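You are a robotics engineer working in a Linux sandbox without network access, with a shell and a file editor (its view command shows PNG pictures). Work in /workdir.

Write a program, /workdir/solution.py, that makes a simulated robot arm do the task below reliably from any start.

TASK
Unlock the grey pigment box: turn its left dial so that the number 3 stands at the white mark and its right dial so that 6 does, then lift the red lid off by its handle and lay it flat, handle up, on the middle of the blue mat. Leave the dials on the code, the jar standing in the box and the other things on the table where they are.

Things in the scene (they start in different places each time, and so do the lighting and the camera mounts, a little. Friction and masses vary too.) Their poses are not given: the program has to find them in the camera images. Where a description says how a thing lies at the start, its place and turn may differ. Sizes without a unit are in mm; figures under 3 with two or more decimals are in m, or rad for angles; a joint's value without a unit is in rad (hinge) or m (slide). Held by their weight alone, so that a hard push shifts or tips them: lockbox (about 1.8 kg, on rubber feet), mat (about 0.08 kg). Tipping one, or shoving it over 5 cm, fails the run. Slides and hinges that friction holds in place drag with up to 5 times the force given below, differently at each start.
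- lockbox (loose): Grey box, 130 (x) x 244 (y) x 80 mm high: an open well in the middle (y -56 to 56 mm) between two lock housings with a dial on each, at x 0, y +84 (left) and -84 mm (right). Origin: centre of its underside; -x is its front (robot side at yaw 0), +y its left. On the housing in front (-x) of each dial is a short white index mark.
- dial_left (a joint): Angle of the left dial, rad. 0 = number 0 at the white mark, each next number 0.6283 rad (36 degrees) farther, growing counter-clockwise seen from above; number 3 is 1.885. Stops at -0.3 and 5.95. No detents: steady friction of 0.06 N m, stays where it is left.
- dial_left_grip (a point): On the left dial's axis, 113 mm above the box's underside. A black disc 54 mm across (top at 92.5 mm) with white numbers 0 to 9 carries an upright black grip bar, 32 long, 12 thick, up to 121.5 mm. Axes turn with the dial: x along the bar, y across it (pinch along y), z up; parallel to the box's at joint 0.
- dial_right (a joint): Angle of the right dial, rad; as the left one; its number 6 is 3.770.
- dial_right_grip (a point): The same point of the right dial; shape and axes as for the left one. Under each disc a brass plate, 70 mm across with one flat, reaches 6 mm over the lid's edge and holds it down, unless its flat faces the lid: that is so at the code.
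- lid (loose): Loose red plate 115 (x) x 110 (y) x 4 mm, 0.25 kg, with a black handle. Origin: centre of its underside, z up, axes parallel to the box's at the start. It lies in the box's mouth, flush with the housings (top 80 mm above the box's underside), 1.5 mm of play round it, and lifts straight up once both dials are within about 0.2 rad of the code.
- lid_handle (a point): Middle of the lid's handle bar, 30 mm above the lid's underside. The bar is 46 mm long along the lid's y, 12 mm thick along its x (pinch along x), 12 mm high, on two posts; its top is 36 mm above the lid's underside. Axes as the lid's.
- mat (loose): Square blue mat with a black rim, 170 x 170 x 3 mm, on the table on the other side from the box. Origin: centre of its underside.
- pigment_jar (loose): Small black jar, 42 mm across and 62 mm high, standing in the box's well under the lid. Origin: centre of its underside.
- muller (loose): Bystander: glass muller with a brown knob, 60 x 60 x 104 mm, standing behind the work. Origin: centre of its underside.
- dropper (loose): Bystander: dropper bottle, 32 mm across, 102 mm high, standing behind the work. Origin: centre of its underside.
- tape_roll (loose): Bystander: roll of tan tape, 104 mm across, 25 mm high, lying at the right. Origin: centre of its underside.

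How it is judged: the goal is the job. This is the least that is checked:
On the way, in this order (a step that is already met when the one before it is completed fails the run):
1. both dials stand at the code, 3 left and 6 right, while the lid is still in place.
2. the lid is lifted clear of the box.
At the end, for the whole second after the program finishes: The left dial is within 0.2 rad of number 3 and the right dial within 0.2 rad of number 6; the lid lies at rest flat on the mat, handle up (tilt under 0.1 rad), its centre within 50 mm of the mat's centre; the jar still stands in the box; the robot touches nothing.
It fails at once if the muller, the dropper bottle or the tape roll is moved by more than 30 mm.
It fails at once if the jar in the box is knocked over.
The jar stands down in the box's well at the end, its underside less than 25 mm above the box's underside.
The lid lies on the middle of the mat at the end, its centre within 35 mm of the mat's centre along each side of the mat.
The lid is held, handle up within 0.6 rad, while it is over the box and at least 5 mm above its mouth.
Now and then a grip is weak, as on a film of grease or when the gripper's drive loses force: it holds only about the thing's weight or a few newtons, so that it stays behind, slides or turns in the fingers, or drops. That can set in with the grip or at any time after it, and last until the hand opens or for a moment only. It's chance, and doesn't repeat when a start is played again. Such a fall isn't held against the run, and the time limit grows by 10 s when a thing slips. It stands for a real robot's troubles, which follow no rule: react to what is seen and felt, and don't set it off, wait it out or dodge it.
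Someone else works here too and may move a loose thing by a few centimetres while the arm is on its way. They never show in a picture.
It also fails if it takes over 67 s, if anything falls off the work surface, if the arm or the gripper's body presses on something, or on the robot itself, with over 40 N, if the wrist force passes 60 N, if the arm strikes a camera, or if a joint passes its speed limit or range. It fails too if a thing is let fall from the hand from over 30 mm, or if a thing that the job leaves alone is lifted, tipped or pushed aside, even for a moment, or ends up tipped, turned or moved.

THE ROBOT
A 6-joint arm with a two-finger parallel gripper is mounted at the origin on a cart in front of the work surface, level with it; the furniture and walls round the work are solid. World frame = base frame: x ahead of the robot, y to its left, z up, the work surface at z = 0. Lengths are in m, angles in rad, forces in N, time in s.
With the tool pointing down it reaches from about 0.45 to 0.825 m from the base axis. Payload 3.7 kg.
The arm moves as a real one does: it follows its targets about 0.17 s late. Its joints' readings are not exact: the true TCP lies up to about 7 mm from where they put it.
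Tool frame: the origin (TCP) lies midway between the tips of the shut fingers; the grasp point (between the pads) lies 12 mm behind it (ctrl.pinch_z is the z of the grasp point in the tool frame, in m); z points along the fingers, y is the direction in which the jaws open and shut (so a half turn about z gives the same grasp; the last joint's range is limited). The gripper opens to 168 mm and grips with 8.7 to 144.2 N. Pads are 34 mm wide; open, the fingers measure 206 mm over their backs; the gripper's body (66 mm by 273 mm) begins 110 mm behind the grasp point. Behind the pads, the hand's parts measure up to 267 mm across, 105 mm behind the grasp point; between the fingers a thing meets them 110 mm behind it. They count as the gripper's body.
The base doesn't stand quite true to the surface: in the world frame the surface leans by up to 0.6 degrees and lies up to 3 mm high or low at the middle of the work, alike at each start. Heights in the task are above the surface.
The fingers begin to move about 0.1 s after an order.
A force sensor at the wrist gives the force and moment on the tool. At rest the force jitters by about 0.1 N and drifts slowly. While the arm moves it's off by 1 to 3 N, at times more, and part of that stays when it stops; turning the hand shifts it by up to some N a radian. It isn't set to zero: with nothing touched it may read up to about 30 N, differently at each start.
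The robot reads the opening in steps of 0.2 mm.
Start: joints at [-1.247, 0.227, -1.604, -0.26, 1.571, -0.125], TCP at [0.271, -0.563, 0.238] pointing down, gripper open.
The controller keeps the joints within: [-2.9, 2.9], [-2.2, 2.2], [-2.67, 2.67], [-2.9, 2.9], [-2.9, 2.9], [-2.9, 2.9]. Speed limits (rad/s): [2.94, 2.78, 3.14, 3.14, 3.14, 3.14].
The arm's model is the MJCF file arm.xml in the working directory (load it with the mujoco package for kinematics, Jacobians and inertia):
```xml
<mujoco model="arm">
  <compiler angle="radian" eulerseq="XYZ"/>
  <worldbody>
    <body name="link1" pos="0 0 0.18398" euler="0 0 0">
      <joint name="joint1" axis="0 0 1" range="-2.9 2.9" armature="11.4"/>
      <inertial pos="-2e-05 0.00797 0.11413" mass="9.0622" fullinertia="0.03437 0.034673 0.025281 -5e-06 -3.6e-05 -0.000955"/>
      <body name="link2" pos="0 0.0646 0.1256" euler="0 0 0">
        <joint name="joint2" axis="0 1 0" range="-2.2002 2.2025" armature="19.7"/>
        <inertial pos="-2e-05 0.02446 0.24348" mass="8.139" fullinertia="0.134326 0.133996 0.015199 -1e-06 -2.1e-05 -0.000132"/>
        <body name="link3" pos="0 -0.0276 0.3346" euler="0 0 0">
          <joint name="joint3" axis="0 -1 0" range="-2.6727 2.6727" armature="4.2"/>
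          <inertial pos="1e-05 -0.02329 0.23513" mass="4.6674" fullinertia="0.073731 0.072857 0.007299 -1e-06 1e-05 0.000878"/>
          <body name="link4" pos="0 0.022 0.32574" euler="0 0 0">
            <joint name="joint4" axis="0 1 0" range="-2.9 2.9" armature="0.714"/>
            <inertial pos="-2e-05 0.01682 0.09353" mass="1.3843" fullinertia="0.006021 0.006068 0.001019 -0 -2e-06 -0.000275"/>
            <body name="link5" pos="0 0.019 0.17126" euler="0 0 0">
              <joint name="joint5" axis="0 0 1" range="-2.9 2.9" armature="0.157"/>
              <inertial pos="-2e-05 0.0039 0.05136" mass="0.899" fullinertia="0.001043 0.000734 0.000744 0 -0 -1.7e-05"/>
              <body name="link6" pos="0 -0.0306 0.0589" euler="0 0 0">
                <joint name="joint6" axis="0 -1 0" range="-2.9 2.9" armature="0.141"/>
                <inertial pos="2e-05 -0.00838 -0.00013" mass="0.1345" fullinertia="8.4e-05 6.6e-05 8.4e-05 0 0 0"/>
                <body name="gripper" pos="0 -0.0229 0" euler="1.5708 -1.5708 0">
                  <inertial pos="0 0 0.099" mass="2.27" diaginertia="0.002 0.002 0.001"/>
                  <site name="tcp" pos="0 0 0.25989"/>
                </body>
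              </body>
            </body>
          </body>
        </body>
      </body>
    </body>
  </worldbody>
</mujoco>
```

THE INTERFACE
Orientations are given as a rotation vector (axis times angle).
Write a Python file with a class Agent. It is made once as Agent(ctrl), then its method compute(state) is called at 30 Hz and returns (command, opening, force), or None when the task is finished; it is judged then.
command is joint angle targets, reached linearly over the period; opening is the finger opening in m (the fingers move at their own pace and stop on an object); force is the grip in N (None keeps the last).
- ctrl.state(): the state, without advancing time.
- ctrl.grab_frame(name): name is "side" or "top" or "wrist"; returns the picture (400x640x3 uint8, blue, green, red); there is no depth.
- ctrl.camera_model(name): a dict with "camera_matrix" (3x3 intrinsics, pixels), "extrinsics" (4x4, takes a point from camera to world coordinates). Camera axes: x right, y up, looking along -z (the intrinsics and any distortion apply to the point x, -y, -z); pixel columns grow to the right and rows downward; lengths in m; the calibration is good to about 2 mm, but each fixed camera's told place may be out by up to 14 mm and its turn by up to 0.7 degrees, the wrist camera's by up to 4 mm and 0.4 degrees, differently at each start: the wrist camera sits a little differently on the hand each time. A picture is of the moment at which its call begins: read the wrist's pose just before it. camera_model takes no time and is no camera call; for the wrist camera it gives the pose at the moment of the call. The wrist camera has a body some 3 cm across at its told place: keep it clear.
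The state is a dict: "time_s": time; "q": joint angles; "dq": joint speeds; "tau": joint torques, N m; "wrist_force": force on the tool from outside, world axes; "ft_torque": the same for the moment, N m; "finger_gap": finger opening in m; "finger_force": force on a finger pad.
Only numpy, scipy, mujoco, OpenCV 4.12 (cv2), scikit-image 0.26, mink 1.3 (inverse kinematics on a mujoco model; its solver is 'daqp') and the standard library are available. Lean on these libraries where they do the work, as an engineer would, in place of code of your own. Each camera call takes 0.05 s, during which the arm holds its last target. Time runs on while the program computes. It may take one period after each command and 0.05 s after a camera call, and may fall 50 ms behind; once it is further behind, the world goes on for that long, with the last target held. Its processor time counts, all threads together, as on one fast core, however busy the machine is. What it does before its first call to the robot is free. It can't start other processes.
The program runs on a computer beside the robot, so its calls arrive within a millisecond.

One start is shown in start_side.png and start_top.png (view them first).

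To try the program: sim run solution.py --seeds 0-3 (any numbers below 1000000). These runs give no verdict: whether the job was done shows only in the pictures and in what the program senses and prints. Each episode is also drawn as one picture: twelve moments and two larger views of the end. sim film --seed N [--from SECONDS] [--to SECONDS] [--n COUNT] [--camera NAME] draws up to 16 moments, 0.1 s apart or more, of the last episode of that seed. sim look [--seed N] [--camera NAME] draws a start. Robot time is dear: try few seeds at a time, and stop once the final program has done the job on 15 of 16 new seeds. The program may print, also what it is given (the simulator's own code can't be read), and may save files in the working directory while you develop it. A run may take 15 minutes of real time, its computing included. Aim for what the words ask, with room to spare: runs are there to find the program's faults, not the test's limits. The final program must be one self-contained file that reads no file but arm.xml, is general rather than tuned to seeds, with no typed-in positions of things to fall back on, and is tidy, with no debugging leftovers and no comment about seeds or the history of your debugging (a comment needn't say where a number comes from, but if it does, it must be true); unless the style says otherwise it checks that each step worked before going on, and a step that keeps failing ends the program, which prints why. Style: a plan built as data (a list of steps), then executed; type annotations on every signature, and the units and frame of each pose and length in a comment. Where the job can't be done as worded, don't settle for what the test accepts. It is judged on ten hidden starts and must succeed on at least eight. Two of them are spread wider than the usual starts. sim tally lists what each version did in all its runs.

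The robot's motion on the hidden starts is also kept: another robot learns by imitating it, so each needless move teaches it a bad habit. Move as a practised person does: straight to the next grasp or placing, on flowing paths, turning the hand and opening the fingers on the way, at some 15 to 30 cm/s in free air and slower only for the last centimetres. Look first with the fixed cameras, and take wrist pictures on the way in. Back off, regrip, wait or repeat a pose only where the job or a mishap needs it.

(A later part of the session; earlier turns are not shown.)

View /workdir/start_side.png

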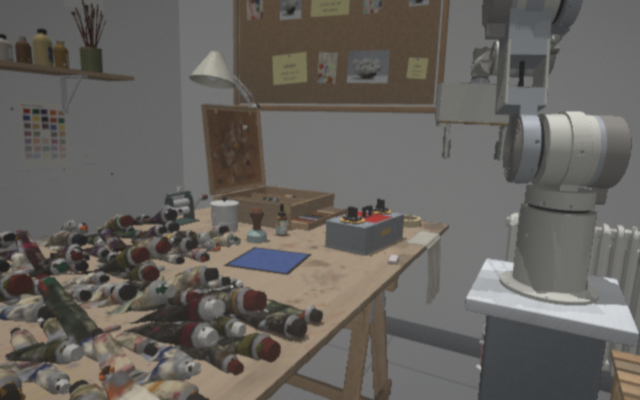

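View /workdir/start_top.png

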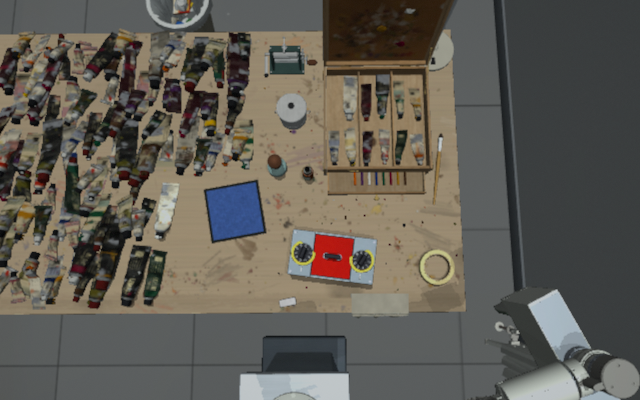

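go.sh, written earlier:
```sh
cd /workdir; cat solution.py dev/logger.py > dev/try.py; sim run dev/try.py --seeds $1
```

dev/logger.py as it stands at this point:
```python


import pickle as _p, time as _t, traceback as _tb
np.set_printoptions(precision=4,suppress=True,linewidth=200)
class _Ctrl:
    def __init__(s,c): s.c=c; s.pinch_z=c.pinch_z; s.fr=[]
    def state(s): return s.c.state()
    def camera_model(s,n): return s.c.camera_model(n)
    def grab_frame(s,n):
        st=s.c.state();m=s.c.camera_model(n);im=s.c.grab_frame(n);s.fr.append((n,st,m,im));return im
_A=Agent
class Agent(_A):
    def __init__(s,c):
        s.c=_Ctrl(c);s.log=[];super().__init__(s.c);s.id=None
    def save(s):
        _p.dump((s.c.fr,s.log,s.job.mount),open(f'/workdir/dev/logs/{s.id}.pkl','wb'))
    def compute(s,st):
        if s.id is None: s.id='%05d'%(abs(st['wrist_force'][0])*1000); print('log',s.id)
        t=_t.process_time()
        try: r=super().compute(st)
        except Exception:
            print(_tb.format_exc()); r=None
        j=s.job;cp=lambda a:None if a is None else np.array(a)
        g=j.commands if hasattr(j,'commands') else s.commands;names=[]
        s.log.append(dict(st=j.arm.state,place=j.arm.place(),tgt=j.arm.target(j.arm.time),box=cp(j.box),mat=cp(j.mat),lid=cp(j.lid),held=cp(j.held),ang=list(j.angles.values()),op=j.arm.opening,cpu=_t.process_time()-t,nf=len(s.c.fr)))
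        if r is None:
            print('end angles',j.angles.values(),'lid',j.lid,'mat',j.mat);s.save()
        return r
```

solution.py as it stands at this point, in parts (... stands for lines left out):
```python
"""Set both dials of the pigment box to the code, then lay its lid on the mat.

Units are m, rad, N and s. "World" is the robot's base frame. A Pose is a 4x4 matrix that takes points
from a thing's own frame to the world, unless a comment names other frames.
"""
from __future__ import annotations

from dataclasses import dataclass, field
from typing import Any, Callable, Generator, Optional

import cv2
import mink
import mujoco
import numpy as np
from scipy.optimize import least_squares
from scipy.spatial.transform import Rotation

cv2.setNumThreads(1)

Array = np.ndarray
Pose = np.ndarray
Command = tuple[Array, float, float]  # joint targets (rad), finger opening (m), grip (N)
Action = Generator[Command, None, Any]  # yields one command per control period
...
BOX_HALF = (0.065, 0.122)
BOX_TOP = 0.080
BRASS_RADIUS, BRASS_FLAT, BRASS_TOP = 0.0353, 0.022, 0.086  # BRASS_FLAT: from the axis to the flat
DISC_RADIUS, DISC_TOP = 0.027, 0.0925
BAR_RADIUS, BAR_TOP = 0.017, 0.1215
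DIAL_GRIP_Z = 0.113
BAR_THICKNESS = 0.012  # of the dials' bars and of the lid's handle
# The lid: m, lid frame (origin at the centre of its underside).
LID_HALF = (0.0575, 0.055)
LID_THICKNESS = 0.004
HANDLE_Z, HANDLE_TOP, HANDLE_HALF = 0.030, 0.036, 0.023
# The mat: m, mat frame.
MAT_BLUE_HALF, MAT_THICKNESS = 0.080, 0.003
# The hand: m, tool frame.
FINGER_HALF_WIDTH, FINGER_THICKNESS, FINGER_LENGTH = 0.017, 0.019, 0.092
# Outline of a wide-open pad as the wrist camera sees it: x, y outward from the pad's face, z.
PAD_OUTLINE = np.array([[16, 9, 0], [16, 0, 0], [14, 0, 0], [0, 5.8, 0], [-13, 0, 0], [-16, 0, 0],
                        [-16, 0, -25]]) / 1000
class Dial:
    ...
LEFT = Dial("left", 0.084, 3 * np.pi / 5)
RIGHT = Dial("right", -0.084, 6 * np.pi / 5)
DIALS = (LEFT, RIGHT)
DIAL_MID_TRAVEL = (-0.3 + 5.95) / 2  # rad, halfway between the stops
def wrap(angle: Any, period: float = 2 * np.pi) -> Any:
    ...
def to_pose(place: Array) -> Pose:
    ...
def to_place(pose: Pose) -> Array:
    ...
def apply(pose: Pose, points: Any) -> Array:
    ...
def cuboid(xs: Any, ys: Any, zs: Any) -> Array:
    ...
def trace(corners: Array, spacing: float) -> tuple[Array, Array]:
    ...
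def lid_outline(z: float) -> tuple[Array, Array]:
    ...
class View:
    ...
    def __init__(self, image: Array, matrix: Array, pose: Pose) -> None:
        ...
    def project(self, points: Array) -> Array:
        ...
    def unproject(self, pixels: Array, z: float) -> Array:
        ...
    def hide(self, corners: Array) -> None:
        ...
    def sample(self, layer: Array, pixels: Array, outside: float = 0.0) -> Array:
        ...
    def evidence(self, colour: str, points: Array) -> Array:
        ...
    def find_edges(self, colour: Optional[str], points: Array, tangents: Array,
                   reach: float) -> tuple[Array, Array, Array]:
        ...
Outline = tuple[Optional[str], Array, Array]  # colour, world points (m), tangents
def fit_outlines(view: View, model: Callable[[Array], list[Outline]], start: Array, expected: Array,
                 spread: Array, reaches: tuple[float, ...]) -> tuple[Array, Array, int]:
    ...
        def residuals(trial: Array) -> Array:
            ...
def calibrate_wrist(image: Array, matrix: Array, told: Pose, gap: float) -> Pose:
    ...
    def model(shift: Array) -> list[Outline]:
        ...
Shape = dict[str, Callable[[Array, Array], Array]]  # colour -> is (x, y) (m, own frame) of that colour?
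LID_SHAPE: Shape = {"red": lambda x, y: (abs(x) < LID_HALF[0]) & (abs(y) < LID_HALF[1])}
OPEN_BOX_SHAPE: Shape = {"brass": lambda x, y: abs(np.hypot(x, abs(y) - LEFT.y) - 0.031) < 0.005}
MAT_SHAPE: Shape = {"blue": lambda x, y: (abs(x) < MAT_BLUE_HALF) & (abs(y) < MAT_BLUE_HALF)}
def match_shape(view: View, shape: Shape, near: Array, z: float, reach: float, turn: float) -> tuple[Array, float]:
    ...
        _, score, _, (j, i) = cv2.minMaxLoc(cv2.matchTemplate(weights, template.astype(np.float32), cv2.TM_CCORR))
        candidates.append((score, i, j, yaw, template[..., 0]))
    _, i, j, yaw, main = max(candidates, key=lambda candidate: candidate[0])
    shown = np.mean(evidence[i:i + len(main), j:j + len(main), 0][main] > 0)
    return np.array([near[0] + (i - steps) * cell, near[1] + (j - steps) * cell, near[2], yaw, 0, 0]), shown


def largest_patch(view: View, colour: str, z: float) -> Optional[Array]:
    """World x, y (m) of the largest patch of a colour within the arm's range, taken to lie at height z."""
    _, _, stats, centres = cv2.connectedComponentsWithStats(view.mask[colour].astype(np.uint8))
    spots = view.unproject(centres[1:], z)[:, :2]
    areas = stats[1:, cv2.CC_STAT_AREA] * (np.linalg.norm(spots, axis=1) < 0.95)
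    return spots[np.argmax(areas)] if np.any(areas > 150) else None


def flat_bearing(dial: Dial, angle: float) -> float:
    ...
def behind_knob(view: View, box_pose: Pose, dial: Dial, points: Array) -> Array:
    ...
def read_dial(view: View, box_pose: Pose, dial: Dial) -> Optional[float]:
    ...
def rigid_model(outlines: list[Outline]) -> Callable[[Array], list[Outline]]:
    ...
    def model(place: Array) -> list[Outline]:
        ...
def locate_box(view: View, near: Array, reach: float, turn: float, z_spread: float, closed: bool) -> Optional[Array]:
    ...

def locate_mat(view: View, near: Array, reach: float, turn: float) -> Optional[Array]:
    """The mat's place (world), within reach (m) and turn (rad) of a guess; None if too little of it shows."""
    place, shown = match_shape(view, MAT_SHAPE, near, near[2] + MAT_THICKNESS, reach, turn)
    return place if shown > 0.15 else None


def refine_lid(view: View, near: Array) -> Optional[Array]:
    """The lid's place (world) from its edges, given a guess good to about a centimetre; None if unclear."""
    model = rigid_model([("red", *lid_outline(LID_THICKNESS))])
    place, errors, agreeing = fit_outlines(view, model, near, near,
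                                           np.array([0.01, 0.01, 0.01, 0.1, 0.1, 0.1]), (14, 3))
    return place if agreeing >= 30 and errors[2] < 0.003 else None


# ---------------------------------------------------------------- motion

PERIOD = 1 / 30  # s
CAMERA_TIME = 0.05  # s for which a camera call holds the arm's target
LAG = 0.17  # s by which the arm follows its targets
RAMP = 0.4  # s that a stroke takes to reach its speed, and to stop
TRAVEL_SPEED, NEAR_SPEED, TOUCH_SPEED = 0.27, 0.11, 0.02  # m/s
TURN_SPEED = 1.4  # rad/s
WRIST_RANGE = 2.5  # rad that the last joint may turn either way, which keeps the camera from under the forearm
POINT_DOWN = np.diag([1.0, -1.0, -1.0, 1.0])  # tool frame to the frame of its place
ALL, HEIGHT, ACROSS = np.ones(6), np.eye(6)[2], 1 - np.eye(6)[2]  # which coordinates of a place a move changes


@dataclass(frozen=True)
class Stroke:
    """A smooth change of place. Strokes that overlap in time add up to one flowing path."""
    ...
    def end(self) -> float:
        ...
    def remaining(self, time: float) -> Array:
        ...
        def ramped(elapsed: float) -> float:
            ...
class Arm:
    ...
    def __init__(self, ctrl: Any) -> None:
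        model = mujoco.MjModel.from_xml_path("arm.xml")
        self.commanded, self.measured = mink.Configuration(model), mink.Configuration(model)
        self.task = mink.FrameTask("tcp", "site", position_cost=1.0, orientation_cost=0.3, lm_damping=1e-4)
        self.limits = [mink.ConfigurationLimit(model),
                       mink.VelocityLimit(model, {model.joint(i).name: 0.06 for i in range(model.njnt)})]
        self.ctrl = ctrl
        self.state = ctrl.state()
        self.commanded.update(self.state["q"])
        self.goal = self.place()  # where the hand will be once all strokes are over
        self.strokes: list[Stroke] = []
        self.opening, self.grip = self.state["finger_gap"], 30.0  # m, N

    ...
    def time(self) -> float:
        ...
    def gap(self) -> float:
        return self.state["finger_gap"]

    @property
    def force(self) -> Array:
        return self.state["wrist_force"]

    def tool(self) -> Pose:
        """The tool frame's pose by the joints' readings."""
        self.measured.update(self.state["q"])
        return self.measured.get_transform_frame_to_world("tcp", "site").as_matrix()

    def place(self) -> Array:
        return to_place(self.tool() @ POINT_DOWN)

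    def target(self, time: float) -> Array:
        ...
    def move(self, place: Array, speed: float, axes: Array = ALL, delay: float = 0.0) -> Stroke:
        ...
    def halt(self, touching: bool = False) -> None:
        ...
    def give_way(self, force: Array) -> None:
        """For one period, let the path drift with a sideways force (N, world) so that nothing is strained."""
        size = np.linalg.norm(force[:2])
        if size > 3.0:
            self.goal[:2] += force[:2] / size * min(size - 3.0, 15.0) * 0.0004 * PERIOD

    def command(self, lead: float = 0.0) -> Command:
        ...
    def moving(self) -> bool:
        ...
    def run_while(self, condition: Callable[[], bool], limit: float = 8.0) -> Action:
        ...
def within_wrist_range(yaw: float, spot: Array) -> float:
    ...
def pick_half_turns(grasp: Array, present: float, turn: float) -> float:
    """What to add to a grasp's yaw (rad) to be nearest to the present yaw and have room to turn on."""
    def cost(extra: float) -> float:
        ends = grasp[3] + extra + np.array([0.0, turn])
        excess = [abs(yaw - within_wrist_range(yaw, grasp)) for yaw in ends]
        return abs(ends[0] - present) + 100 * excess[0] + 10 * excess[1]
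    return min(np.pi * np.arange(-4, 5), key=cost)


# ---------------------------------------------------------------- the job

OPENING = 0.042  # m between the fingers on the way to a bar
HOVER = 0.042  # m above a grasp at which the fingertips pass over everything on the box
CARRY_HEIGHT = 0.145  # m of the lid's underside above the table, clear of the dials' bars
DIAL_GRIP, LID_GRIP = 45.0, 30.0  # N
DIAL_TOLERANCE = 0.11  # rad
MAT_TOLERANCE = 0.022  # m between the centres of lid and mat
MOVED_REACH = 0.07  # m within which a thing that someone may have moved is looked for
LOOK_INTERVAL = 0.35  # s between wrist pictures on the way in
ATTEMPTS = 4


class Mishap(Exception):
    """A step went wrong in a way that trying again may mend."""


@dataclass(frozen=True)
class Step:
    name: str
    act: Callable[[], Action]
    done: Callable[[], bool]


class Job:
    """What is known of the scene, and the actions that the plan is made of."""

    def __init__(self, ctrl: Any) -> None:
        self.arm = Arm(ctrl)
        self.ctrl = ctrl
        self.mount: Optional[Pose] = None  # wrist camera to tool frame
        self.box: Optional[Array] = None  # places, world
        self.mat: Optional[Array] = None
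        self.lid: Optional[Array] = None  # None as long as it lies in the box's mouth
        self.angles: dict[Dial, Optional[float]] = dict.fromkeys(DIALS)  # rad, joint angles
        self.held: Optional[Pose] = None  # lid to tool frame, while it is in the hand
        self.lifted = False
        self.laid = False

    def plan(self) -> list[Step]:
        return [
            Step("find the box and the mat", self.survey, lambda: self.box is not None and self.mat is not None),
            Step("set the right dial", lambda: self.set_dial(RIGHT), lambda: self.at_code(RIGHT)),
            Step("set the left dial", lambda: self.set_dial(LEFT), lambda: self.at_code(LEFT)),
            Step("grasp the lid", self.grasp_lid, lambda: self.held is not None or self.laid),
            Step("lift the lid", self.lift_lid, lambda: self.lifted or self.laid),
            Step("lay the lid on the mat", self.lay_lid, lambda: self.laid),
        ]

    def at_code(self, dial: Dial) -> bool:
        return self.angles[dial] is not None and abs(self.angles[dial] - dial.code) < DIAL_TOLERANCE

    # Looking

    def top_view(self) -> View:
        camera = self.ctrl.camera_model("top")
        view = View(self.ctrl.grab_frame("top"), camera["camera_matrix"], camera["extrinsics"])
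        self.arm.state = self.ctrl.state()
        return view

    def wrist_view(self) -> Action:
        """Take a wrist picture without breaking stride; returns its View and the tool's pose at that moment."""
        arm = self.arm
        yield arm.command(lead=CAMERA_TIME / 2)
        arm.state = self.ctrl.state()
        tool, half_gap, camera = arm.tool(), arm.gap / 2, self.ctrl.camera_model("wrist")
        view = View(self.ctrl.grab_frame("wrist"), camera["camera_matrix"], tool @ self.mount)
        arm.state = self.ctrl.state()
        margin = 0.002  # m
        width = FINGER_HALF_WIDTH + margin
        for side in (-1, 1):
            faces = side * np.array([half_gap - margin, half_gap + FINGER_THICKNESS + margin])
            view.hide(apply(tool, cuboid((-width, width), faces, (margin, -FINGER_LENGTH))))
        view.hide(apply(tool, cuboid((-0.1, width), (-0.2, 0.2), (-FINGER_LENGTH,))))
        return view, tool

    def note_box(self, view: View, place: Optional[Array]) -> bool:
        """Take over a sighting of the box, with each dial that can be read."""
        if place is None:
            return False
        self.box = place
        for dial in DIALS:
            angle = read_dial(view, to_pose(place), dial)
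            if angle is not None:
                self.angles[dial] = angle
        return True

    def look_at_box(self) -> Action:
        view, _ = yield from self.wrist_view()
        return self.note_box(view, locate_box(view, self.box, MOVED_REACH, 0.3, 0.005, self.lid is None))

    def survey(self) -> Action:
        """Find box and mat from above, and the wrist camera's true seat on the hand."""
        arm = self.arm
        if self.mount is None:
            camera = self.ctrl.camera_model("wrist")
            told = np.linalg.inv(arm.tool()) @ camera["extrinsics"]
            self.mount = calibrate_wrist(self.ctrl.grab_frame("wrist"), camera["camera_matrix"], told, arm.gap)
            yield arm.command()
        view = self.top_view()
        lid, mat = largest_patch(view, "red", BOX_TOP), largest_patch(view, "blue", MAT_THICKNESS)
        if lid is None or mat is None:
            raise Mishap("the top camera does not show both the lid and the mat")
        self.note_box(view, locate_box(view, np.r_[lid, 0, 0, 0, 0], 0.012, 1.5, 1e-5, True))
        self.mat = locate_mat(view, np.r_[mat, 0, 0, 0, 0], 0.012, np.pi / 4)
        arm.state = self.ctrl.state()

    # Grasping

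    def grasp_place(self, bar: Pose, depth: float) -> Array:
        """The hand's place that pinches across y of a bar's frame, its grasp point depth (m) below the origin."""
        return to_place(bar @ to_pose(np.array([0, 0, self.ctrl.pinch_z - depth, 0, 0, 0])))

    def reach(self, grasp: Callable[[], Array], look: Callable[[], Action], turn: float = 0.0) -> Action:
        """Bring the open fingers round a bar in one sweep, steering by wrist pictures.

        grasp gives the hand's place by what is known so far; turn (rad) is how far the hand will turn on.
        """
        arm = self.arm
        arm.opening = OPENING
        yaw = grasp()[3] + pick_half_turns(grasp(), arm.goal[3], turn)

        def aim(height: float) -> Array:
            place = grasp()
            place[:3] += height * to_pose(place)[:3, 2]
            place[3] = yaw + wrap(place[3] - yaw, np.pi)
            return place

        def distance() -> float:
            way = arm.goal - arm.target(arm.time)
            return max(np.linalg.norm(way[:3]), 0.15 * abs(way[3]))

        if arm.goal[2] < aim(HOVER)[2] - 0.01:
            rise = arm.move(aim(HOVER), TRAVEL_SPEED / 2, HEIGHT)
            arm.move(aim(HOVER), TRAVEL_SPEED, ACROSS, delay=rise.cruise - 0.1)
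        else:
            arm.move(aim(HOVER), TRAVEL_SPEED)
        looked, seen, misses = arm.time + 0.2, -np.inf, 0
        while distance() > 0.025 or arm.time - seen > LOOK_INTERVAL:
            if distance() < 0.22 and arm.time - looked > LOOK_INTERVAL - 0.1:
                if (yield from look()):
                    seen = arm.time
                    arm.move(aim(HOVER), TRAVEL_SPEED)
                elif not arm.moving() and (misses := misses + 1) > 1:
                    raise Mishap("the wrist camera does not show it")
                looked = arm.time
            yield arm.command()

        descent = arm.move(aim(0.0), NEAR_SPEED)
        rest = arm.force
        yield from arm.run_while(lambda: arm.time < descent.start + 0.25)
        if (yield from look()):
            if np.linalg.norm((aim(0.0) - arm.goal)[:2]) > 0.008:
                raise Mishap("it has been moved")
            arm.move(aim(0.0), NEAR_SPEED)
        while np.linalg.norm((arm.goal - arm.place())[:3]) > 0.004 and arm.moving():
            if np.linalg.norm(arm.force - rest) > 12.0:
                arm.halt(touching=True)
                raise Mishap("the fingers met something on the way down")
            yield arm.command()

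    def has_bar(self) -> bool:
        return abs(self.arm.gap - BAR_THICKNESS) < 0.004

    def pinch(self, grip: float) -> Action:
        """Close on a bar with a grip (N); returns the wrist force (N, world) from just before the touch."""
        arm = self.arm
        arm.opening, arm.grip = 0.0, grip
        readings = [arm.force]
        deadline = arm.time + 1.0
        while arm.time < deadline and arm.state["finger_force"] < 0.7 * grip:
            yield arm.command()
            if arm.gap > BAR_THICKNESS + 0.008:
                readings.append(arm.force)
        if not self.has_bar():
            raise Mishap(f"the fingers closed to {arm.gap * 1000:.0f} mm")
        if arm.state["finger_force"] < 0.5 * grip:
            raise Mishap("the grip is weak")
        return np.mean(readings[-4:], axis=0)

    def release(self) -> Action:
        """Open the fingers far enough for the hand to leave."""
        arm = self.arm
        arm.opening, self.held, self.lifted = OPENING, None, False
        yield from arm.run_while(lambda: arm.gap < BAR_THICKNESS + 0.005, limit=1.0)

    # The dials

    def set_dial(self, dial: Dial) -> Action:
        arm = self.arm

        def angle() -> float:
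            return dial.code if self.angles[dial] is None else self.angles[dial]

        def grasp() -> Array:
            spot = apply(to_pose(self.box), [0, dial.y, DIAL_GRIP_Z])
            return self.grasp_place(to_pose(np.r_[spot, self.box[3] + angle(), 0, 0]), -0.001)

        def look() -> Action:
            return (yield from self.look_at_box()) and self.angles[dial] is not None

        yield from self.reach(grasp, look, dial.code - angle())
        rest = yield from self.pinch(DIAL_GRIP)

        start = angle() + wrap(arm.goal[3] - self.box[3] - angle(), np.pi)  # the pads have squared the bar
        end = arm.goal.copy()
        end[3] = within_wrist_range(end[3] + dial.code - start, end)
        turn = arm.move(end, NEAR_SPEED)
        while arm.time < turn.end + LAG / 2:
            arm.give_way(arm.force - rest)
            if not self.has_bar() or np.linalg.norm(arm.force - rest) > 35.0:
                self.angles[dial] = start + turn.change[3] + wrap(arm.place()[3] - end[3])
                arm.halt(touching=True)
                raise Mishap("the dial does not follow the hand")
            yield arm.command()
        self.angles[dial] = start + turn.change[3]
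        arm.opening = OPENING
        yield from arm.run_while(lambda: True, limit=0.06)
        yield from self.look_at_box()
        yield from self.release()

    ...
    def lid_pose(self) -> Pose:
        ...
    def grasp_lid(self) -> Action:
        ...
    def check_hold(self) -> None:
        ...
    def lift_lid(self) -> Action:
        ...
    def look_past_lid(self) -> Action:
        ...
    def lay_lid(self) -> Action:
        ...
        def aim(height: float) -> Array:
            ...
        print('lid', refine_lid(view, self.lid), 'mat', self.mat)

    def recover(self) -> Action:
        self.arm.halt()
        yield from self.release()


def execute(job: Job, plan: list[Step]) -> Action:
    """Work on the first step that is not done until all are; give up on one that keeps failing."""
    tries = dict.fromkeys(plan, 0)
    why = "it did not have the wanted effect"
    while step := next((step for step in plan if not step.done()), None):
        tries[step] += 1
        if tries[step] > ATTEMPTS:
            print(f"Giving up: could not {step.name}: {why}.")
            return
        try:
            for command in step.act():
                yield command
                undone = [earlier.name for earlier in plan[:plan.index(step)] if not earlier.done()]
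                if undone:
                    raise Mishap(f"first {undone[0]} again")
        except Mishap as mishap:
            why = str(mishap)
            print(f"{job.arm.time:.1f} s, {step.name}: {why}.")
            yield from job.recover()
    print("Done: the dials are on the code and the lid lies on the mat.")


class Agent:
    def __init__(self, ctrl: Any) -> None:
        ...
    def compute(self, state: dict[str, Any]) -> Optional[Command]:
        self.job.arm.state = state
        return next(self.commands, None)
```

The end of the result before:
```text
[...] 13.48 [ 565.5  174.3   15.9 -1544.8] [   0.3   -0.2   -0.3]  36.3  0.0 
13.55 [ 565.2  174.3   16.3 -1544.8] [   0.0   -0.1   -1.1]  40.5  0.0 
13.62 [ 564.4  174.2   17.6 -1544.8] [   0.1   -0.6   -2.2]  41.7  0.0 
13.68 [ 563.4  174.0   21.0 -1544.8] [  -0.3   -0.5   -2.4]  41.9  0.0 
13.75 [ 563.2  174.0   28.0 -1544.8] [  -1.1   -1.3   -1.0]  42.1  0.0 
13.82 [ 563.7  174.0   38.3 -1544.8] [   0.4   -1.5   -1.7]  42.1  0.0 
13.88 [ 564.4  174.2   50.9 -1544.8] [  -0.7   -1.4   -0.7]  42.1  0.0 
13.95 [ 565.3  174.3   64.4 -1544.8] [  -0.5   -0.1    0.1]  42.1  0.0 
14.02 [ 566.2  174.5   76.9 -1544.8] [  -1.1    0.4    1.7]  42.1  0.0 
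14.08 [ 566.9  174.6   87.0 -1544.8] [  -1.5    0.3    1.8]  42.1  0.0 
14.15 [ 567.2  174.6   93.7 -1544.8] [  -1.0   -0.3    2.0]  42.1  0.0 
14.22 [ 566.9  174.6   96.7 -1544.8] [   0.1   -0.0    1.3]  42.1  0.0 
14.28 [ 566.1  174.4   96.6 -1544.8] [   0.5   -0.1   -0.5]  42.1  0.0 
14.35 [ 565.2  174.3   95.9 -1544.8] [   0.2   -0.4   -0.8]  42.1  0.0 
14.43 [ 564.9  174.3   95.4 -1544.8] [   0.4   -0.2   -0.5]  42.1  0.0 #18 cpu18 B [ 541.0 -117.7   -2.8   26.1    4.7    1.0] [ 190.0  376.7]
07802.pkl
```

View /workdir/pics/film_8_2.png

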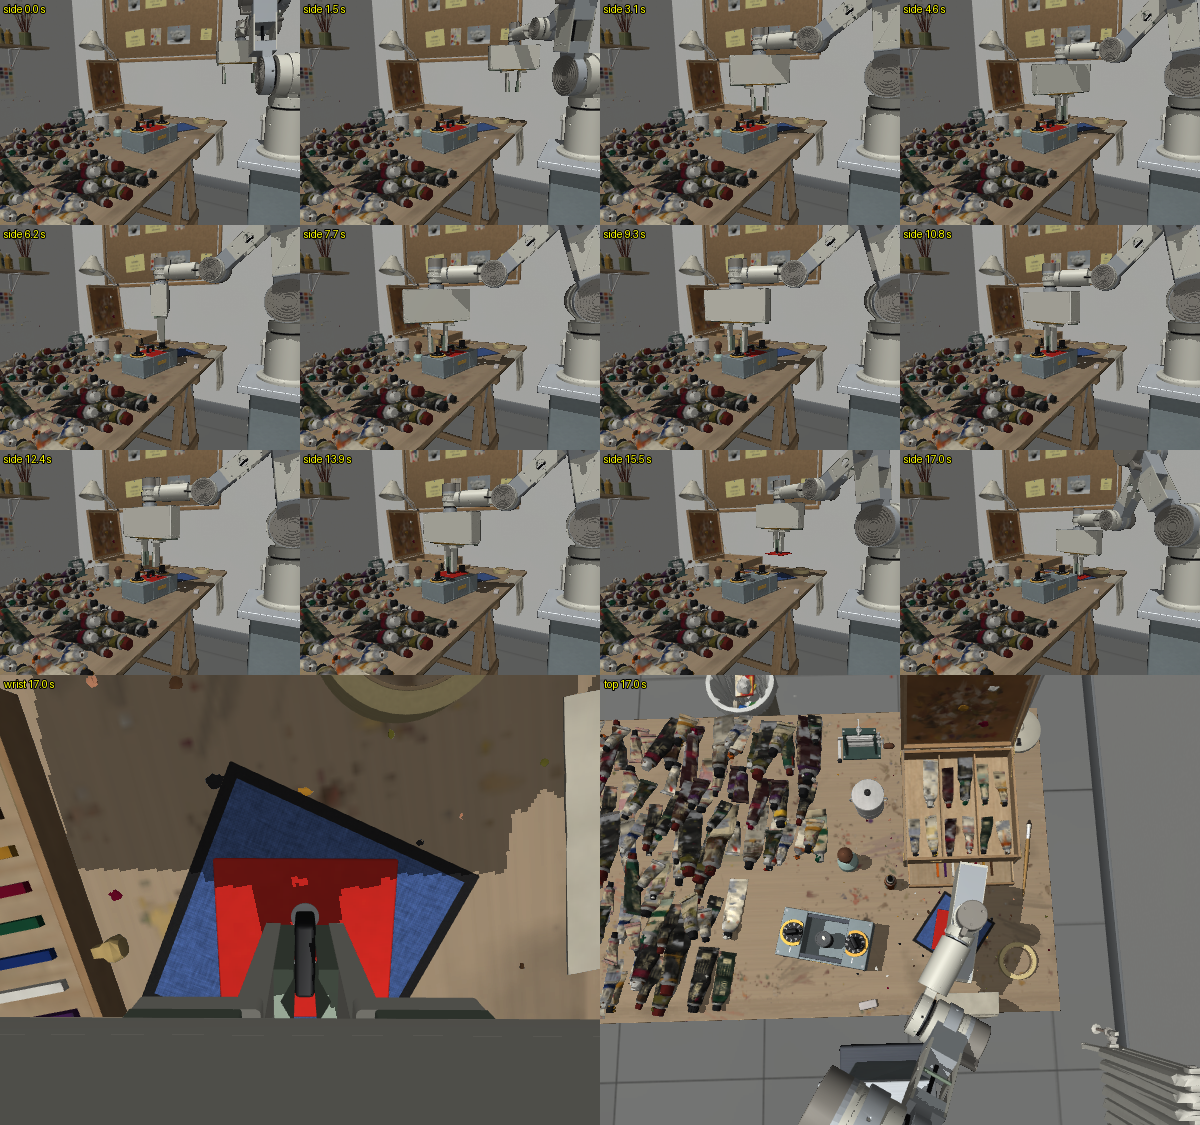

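```bash
cd /workdir; python - <<'E'
s=open('solution.py').read()
def rep(a,b):
    global s
    assert s.count(a)==1,(s.count(a),a);s=s.replace(a,b)
def between(a,b,new):
    global s
    i=s.index(a);j=s.index(b,i);s=s[:i]+new+s[j:]
rep("from dataclasses import dataclass, field\n","from collections import deque\nfrom dataclasses import dataclass\n")
between("def refine_lid(","# ---------------------------------------------------------------- motion",'''def lid_likeness(view: View, place: Array) -> float:
    """How well, from -1 to 1, a lid at a place (world) explains the red plate, its border and its handle."""
    outline, _ = lid_outline(LID_THICKNESS)
    handle = cuboid((-0.002, 0.002), np.linspace(-0.8, 0.8, 9) * HANDLE_HALF, (HANDLE_Z,))
    scores = []
    for points, sign in ((outline * [0.85, 0.85, 1], 1), (outline * [1.1, 1.1, 1], -1), (handle, -1)):
        evidence = view.evidence("red", apply(to_pose(place), points)[None])
        scores.append(sign * evidence.sum() / (np.abs(evidence).sum() + 1e-6))
    return min(scores)


def refine_lid(view: View, near: Array) -> Optional[Array]:
    """The lid's place (world) from its edges, given a guess good to about a centimetre; None if unclear."""
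    model = rigid_model([("red", *lid_outline(LID_THICKNESS))])
    place, errors, agreeing = fit_outlines(view, model, near, near,
                                           np.array([0.01, 0.01, 0.01, 0.1, 0.1, 0.1]), (16, 6, 2.5))
    return place if agreeing >= 30 and errors[2] < 0.003 and lid_likeness(view, place) > 0.4 else None


def locate_lid(view: View) -> Optional[Array]:
    """The place (world) of a lid that lies anyhow, handle up, in plain view; None if there is none."""
    contours, _ = cv2.findContours(view.mask["red"].astype(np.uint8), cv2.RETR_EXTERNAL, cv2.CHAIN_APPROX_NONE)
    pieces = [contour for contour in contours if cv2.contourArea(contour) > 600]
    if not pieces:
        return None
    quad = cv2.approxPolyN(cv2.convexHull(np.vstack(pieces)), 4).reshape(-1, 2).astype(float)
    x, y = LID_HALF
    corners = np.array([[x, y, 0], [-x, y, 0], [-x, -y, 0], [x, -y, 0]])
    places = []
    for pixels in (np.roll(quad[::order], shift, axis=0) for order in (1, -1) for shift in (0, 1)):
        _, turns, shifts, _ = cv2.solvePnPGeneric(corners, np.ascontiguousarray(pixels), view.matrix, None,
                                                  flags=cv2.SOLVEPNP_IPPE)
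        for turn, shift in zip(turns, shifts):
            seen = np.eye(4)  # the lid's top face in OpenCV's camera frame
            seen[:3, :3], seen[:3, 3] = cv2.Rodrigues(turn)[0], shift.ravel()
            pose = view.pose @ np.diag([1, -1, -1, 1]) @ seen @ to_pose(np.array([0, 0, -LID_THICKNESS, 0, 0, 0]))
            if pose[2, 2] > np.cos(STEEPEST_LID):
                places.append(refine_lid(view, to_place(pose)))
    return max((place for place in places if place is not None),
               key=lambda place: lid_likeness(view, place), default=None)


''')
rep("# The mat: m, mat frame.","STEEPEST_LID = 1.1  # rad of tilt up to which a fallen lid is picked up again\n# The mat: m, mat frame.")
rep("0.27, 0.11, 0.02  #","0.27, 0.11, 0.014  #")
rep("""        self.state = ctrl.state()
        self.commanded""","""        self.state = ctrl.state()
        self.forces = deque([self.force], maxlen=8)  # N, world, of the last periods
        self.commanded""")
rep("""    def tool(self) -> Pose:""",'''    def sense(self, state: dict[str, Any]) -> None:
        self.state = state
        self.forces.append(self.force)

    def jolt(self) -> Array:
        """The sudden part of the wrist force (N, world), free of the sensor's offset and drift."""
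        return self.force - np.median(self.forces, axis=0)

    def tool(self) -> Pose:''')
rep("""        return to_place(self.tool() @ POINT_DOWN)
""","""        place, bearing = to_place(self.tool() @ POINT_DOWN), self.state["q"][0]
        place[3] = bearing + wrap(place[3] - bearing)
        return place
""")
rep("* 0.0004 * PERIOD","* COMPLIANCE * PERIOD")
rep("TURN_SPEED = 1.4  # rad/s\n","TURN_SPEED = 1.4  # rad/s\nCOMPLIANCE = 0.0003  # m/s per N\n")
rep("45.0, 30.0  # N","40.0, 18.0  # N\nLANDING_GRIP = 9.0  # N, so light that the pads slide rather than press the lid down")
rep("MAT_TOLERANCE = 0.022","MAT_TOLERANCE = 0.025")
rep("DIAL_TOLERANCE =","LOW_CARRY_HEIGHT = 0.045  # m, enough where the way does not cross the box\nSEARCH_HEIGHT = 0.22  # m of the TCP above the table, from where a fallen lid is in plain view\nDIAL_TOLERANCE =")
between("        self.lifted = False\n","    def at_code",'''        self.unloaded = self.arm.force  # N, world, the wrist's reading just before the last pinch
        self.lifted = False  # the lid is in the hand and high enough to travel
        self.lost = False  # the lid has left the hand and has not been seen since
        self.laid = False  # the lid has been seen lying on the mat
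        self.box_suspect = False  # the lid has fallen and may have struck a dial

    def plan(self) -> list[Step]:
        return [
            Step("find the box and the mat", self.survey, lambda: self.box is not None and self.mat is not None),
            Step("set the right dial", lambda: self.set_dial(RIGHT), lambda: self.at_code(RIGHT)),
            Step("set the left dial", lambda: self.set_dial(LEFT), lambda: self.at_code(LEFT)),
            Step("find the lid", self.find_lid, lambda: not self.lost),
            Step("grasp the lid", self.grasp_lid, lambda: self.held is not None or self.laid),
            Step("lift the lid", self.lift_lid, lambda: self.lifted or self.laid),
            Step("lay the lid on the mat", self.lay_lid, lambda: self.laid),
            Step("check the dials", self.check_dials, lambda: not self.box_suspect),
        ]

''')
between("    def note_box(","    def survey",'''    def note_box(self, view: View, place: Optional[Array]) -> list[Dial]:
        """Take over a sighting of the box; returns the dials that could be read."""
        if place is None:
            return []
        self.box = place
        readings = {dial: read_dial(view, to_pose(place), dial) for dial in DIALS}
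        read = {dial: angle for dial, angle in readings.items() if angle is not None}
        self.angles.update(read)
        return list(read)

    def look_at_box(self) -> Action:
        """Returns whether the box was seen."""
        view, _ = yield from self.wrist_view()
        place = locate_box(view, self.box, MOVED_REACH, 0.3, 0.005, self.lid is None)
        self.note_box(view, place)
        return place is not None

    def note_mat(self, view: View, lid: Pose) -> None:
        """Take over where the mat lies, if enough of it shows past the lid."""
        x, y = np.array(LID_HALF) + 0.003
        view.hide(apply(lid, cuboid((-x, x), (-y, y), (0, LID_THICKNESS))))
        mat = locate_mat(view, np.r_[self.mat[:2], self.box[2], self.mat[3:]], MOVED_REACH, 0.3)
        if mat is not None:
            self.mat = mat

    def note_lid(self, view: View, place: Optional[Array]) -> bool:
        """Take over a sighting of the lid lying free; returns whether there was one."""
        if place is None:
            return False
        self.note_mat(view, to_pose(place))
        level = np.linalg.norm(place[4:]) < LEVEL
        self.lid = np.r_[place[:4], 0, 0] if level else place
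        self.laid = bool(level and np.linalg.norm(place[:2] - self.mat[:2]) < MAT_TOLERANCE)
        self.lost = False
        return True

    def look_at_lid(self) -> Action:
        """Returns whether the lid was seen near where it is thought to lie."""
        if self.lid is None:
            return (yield from self.look_at_box())
        view, _ = yield from self.wrist_view()
        return self.note_lid(view, refine_lid(view, self.lid))

''')
rep("MOVED_REACH = 0.07","LEVEL = 0.1  # rad of measured tilt below which the lid counts as level\nMOVED_REACH = 0.07")
between("        if arm.goal[2] < aim(HOVER)[2] - 0.01:","        looked, seen",'''        offset = to_pose(aim(0.0))[:3, :3].T @ (arm.goal - aim(0.0))[:3]
        astride = np.linalg.norm(offset[:2]) < 0.006 and np.linalg.norm((arm.goal - aim(0.0))[3:]) < 0.5
        hover = float(np.clip(offset[2], 0.0, HOVER)) if astride else HOVER
        passing = aim(hover)
        if arm.goal[2] < self.box[2] + BOX_TOP and not astride:
            passing[2] = max(passing[2], self.box[2] + CARRY_HEIGHT)
        if arm.goal[2] < passing[2] - 0.01:
            rise = arm.move(passing, TRAVEL_SPEED / 2, HEIGHT)
            arm.move(passing, TRAVEL_SPEED, ACROSS, delay=rise.cruise - 0.1)
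        else:
            arm.move(passing, TRAVEL_SPEED)
''')
rep("""                    arm.move(aim(HOVER), TRAVEL_SPEED)
                elif""","""                    arm.move(aim(hover), TRAVEL_SPEED)
                elif""")
rep("""        if arm.goal[2] < self.box[2] + BOX_TOP and not astride:
            passing[2] = max(passing[2], self.box[2] + CARRY_HEIGHT)
""","")
s=s.replace("        passing = aim(hover)\n","").replace("passing","aim(hover)")
rep('''"""Close on a bar with a grip (N); returns the wrist force (N, world) from just before the touch."""''','''"""Close on a bar with a grip (N)."""''')
rep("        readings = [arm.force]\n","")
rep("                readings.append(arm.force)\n","                self.unloaded = arm.force - arm.jolt()\n")
between("        return np.mean(readings[-4:], axis=0)","    # The dials","\n")
rep("rest = yield from self.pinch(DIAL_GRIP)","yield from self.pinch(DIAL_GRIP)")
between("        while arm.time < turn.end + LAG / 2:","def execute(",'''        while arm.time < turn.end + PERIOD:
            arm.give_way(arm.force - self.unloaded)
            if not self.has_bar() or np.linalg.norm(arm.force - self.unloaded) > 35.0:
                self.angles[dial] = start + turn.change[3] + arm.place()[3] - end[3]
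                arm.halt(touching=True)
                raise Mishap("the dial does not follow the hand")
            yield arm.command()
        self.angles[dial] = start + turn.change[3]
        arm.opening = OPENING
        yield arm.command()
        yield from self.look_at_box()

    def check_dials(self) -> Action:
        """Read both dials of the open box: from above, or failing that with the wrist camera."""
        arm = self.arm
        view = self.top_view()
        place = locate_box(view, np.r_[self.box[:2], 0, self.box[3], 0, 0], MOVED_REACH, 0.3, 1e-5, False)
        angles = [None if place is None else read_dial(view, to_pose(place), dial) for dial in DIALS]
        if not all(angle is not None and abs(angle - dial.code) < DIAL_TOLERANCE for dial, angle in zip(DIALS, angles)):
            yield from self.look_down_on(self.box, self.box[3])
            view, _ = yield from self.wrist_view()
            if len(self.note_box(view, locate_box(view, self.box, MOVED_REACH, 0.3, 0.005, False))) < len(DIALS):
                raise Mishap("they cannot be read")
        self.box_suspect = False

    # The lid

    def lid_pose(self) -> Pose:
        """The lid's pose where it last lay."""
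        if self.lid is not None:
            return to_pose(self.lid)
        return to_pose(np.r_[apply(to_pose(self.box), [0, 0, BOX_TOP - LID_THICKNESS]), self.box[3], 0, 0])

    def grasp_lid(self) -> Action:
        handle = to_pose(np.array([0, 0, HANDLE_Z, np.pi / 2, 0, 0]))
        try:
            yield from self.reach(lambda: self.grasp_place(self.lid_pose() @ handle, 0.002), self.look_at_lid)
            yield from self.pinch(LID_GRIP)
        except Mishap:
            self.lost = self.lid is not None
            raise
        self.held = np.linalg.inv(self.arm.tool()) @ self.lid_pose()

    def check_hold(self) -> None:
        if not self.has_bar():
            pose = self.arm.tool() @ self.held if self.lifted else self.lid_pose()
            self.lid, self.held, self.lost, self.box_suspect = to_place(pose), None, True, True
            raise Mishap("the lid has slipped from the fingers")

    def lift_lid(self) -> Action:
        """Lift straight up; the step ends as soon as the lid may start sideways."""
        arm = self.arm
        lid = self.lid_pose()[:3, 3]
        way = apply(np.linalg.inv(to_pose(self.box)), np.linspace(lid, self.mat[:3], 20))
        crosses_box = np.any(np.all(np.abs(way[:, :2]) < np.add(BOX_HALF, np.hypot(*LID_HALF)), axis=1))
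        height = max(self.box[2] + (CARRY_HEIGHT if crosses_box else LOW_CARRY_HEIGHT) - lid[2], 0.03)
        rise = arm.move(arm.goal + HEIGHT * height, NEAR_SPEED)
        while arm.time < rise.end - RAMP:
            self.check_hold()
            arm.give_way(arm.force - self.unloaded)
            if arm.force[2] - self.unloaded[2] < -14.0:
                arm.halt(touching=True)
                raise Mishap("the lid is caught")
            yield arm.command()
        self.lid, self.lifted = to_place(self.lid_pose()), True

    def look_past_lid(self) -> Action:
        """See how the lid sits in the hand and where the mat lies."""
        view, tool = yield from self.wrist_view()
        lid = refine_lid(view, to_place(tool @ self.held))
        if lid is not None:
            self.held = np.linalg.inv(tool) @ to_pose(lid)
        self.note_mat(view, tool @ self.held)

    def lay_lid(self) -> Action:
        arm = self.arm
        yaw = within_wrist_range(arm.goal[3], self.mat)
        slow_height = 0.005  # m above the mat from where the lid is lowered by touch

        def aim() -> Array:
            """The hand's place that holds the lid level, just above the middle of the mat."""
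            place = np.array([0, 0, 0, yaw, 0, 0])
            tilt = to_place(to_pose(place) @ POINT_DOWN @ self.held)[4:]
            if np.linalg.norm(tilt) > LEVEL:
                place[4:] = -tilt
            offset = (to_pose(place) @ POINT_DOWN @ self.held)[:3, 3]
            place[:3] = np.r_[self.mat[:2], self.box[2] + MAT_THICKNESS + slow_height] - offset
            return place

        sweep = arm.move(aim(), TRAVEL_SPEED, ACROSS)
        spare = np.linalg.norm((self.mat - self.box)[:2]) - BOX_HALF[1] - 2 * LID_HALF[0]  # m past the box
        early = np.clip(spare / TRAVEL_SPEED, 0.0, min(0.25, sweep.cruise))
        arm.move(aim(), 0.18, HEIGHT, delay=sweep.cruise - early)
        looked = arm.time
        while (way := np.linalg.norm((arm.target(arm.time) - arm.goal)[:3])) > 0.006:
            self.check_hold()
            if arm.jolt()[2] > 12.0:
                arm.halt(touching=True)
                break
            if way < 0.03:
                arm.grip = LANDING_GRIP
            elif arm.time - looked > LOOK_INTERVAL - 0.05:
                yield from self.look_past_lid()
                arm.move(aim(), TRAVEL_SPEED)
                looked = arm.time
            yield arm.command()
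        else:
            yield from self.touch_down(slow_height + 0.008)
        self.lid = to_place(arm.tool() @ self.held)
        arm.opening = OPENING
        yield from arm.run_while(self.has_bar, limit=0.1)
        rise = arm.move(arm.goal + np.r_[0.07 * to_pose(arm.goal)[:3, 2], 0, 0, 0], 0.18)
        yield from arm.run_while(lambda: arm.time < rise.end - 0.1)
        view, _ = yield from self.wrist_view()
        yield from arm.run_while(arm.moving)
        self.held, self.lifted, self.lost = None, False, True
        self.note_lid(view, refine_lid(view, self.lid))

    def touch_down(self, depth: float) -> Action:
        """Lower the held lid slowly until it bears on something, by at most depth (m)."""
        arm = self.arm
        arm.grip = LANDING_GRIP
        arm.move(arm.goal - HEIGHT * depth, TOUCH_SPEED)
        yield from arm.run_while(lambda: arm.moving() and arm.jolt()[2] < 4.0)
        arm.halt(touching=True)

    # After a mishap

    def look_down_on(self, spot: Array, yaw: float) -> Action:
        """Bring the hand, wide open and at a yaw (rad), to where its camera has a spot (m, world) in plain view."""
        arm = self.arm
        arm.opening = 0.14
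        place = np.r_[spot[:2], self.box[2] + SEARCH_HEIGHT, within_wrist_range(yaw, spot), 0, 0]
        below = max(self.box[2] + CARRY_HEIGHT - arm.goal[2], 0.0)
        arm.move(place, TRAVEL_SPEED, HEIGHT)
        arm.move(place, TRAVEL_SPEED, ACROSS, delay=below / TRAVEL_SPEED)
        yield from arm.run_while(arm.moving)

    def find_lid(self) -> Action:
        """Look where the lid was lost; if it does not show there, let the other camera say where to look."""
        arm = self.arm
        if (yield from self.look_at_lid()):
            return
        yield from self.look_down_on(self.lid, arm.goal[3])
        view, _ = yield from self.wrist_view()
        if self.note_lid(view, locate_lid(view)):
            return
        spot = largest_patch(view, "red", BOX_TOP / 2, 1500)
        if spot is None:
            spot = largest_patch(self.top_view(), "red", BOX_TOP / 2, 150)
        if spot is not None:
            self.lid[:2] = spot
        raise Mishap("it does not show with its handle up")

    def recover(self) -> Action:
        """Stop, set down a lid that is still held, and open the fingers."""
        arm = self.arm
        arm.halt()
        if self.held is not None:
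            yield from self.touch_down(max((arm.tool() @ self.held - self.lid_pose())[2, 3], 0.0) + 0.002)
        arm.opening, self.held, self.lifted = OPENING, None, False
        yield from arm.run_while(lambda: arm.gap < OPENING - 0.005, limit=1.0)


''')
rep("def largest_patch(view: View, colour: str, z: float)","def largest_patch(view: View, colour: str, z: float, least: int)")
rep('''"""World x, y (m) of the largest patch of a colour within the arm's range, taken to lie at height z."""''','''"""World x, y (m) of the largest patch of a colour near the robot, at height z (m) and of least pixels or more."""''')
rep("areas > 150","areas >= least")
rep('"red", BOX_TOP), largest_patch(view, "blue", MAT_THICKNESS)','"red", BOX_TOP, 300), largest_patch(view, "blue", MAT_THICKNESS, 300)')
rep("self.job.arm.state = state","self.job.arm.sense(state)")
rep("from scipy.spatial.transform import Rotation\n","")
open('solution.py','w').write(s)
E
cat > dev/logger.py <<'E'


import pickle as _p, time as _t, traceback as _tb
np.set_printoptions(precision=4,suppress=True,linewidth=200)
class _Ctrl:
    def __init__(s,c): s.c=c; s.pinch_z=c.pinch_z; s.fr=[]
    def state(s): return s.c.state()
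    def camera_model(s,n): return s.c.camera_model(n)
    def grab_frame(s,n):
        st=s.c.state();m=s.c.camera_model(n);im=s.c.grab_frame(n);s.fr.append((n,st,m,im));return im
_A=Agent
class Agent(_A):
    def __init__(s,c):
        s.c=_Ctrl(c);super().__init__(s.c);s.f=None;s.n=0
    def compute(s,st):
        if s.f is None:
            i='%05d'%(abs(st['wrist_force'][0])*1000); print('log',i); s.f=open(f'/workdir/dev/logs/{i}.pkl','wb')
        t=_t.process_time()
        try: r=super().compute(st)
        except Exception:
            print(_tb.format_exc()); r=None
        j=s.job;cp=lambda a:None if a is None else np.array(a)
        _p.dump(dict(st=j.arm.state,place=j.arm.place(),tgt=j.arm.target(j.arm.time),box=cp(j.box),mat=cp(j.mat),lid=cp(j.lid),held=cp(j.held),ang=list(j.angles.values()),op=j.arm.opening,grip=j.arm.grip,cpu=_t.process_time()-t,nf=len(s.c.fr),fr=s.c.fr[s.n:],mount=j.mount),s.f);s.f.flush();s.n=len(s.c.fr)
        if r is None and j.lid is not None: print('end angles',np.array(list(j.angles.values()))-[LEFT.code,RIGHT.code],'lid-mat',(j.lid-j.mat)[:3]*1000,'box',j.box[:4],'mat',j.mat[:2])
        return r
E
cat > dev/ld.py <<'E'
import pickle
def load(i):
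    f=open(f'/workdir/dev/logs/{i}.pkl','rb');log=[]
    while True:
        try: log.append(pickle.load(f))
        except Exception: break
    return [x for l in log for x in l['fr']],log,log[-1]['mount']
E
sed -i "s/^fr,log,mount=.*/from ld import load;fr,log,mount=load(sys.argv[1])/" dev/show.py; rm dev/logs/*; sh dev/go.sh 2,4,5,6 || sh dev/go.sh 4-7
```

```text
seed 2: ran (17.23 s, 0.05 s of it while the program computed)
  peaks (forces smoothed over 0.04 s; joint_speed as a share of its limit): {'wrist_N': 16.48, 'joint_speed': 0.59}; upsets: ['mat was moved 19 mm at 12.5 s']
  printed:
    log 00640
    Done: the dials are on the code and the lid lies on the mat.
    end angles [-0.0024 -0.0199] lid-mat [-0.7127 -0.3166  3.9737] box [ 0.5321  0.1255 -0.0028 -0.2166] mat [ 0.544  -0.2266]
seed 4: ran (16.48 s)
  peaks (forces smoothed over 0.04 s; joint_speed as a share of its limit): {'wrist_N': 20.6, 'joint_speed': 0.61}
  printed:
    log 19386
    Done: the dials are on the code and the lid lies on the mat.
    end angles [ 0.015  -0.0199] lid-mat [0.0212 0.2054 3.7745] box [ 0.5087  0.1722 -0.0034 -0.2088] mat [ 0.5282 -0.2361]
seed 5: ran (15.9 s, 0.05 s of it while the program computed)
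  peaks (forces smoothed over 0.04 s; joint_speed as a share of its limit): {'wrist_N': 16.86, 'joint_speed': 0.47}
  printed:
    log 03832
    Done: the dials are on the code and the lid lies on the mat.
    end angles [ 0.015  -0.0199] lid-mat [ 3.7001 -0.1846  1.7518] box [ 0.5511 -0.2378 -0.0026 -0.1201] mat [0.6133 0.1863]
seed 6: ran (15.52 s, 0.05 s of it while the program computed)
  peaks (forces smoothed over 0.04 s; joint_speed as a share of its limit): {'wrist_N': 21.86, 'joint_speed': 0.64}
  printed:
    log 08691
    Done: the dials are on the code and the lid lies on the mat.
    end angles [ 0.015  -0.0024] lid-mat [-0.0707  0.4149  2.0972] box [ 0.5614 -0.0934 -0.0028  0.0047] mat [0.4851 0.1967]
seed 2 drawn, picture: /workdir/pics/film_12_2.png
seed 4 drawn, picture: /workdir/pics/film_12_4.png
seed 5 drawn, picture: /workdir/pics/film_12_5.png
seed 6 drawn, picture: /workdir/pics/film_12_6.png
4 run
```

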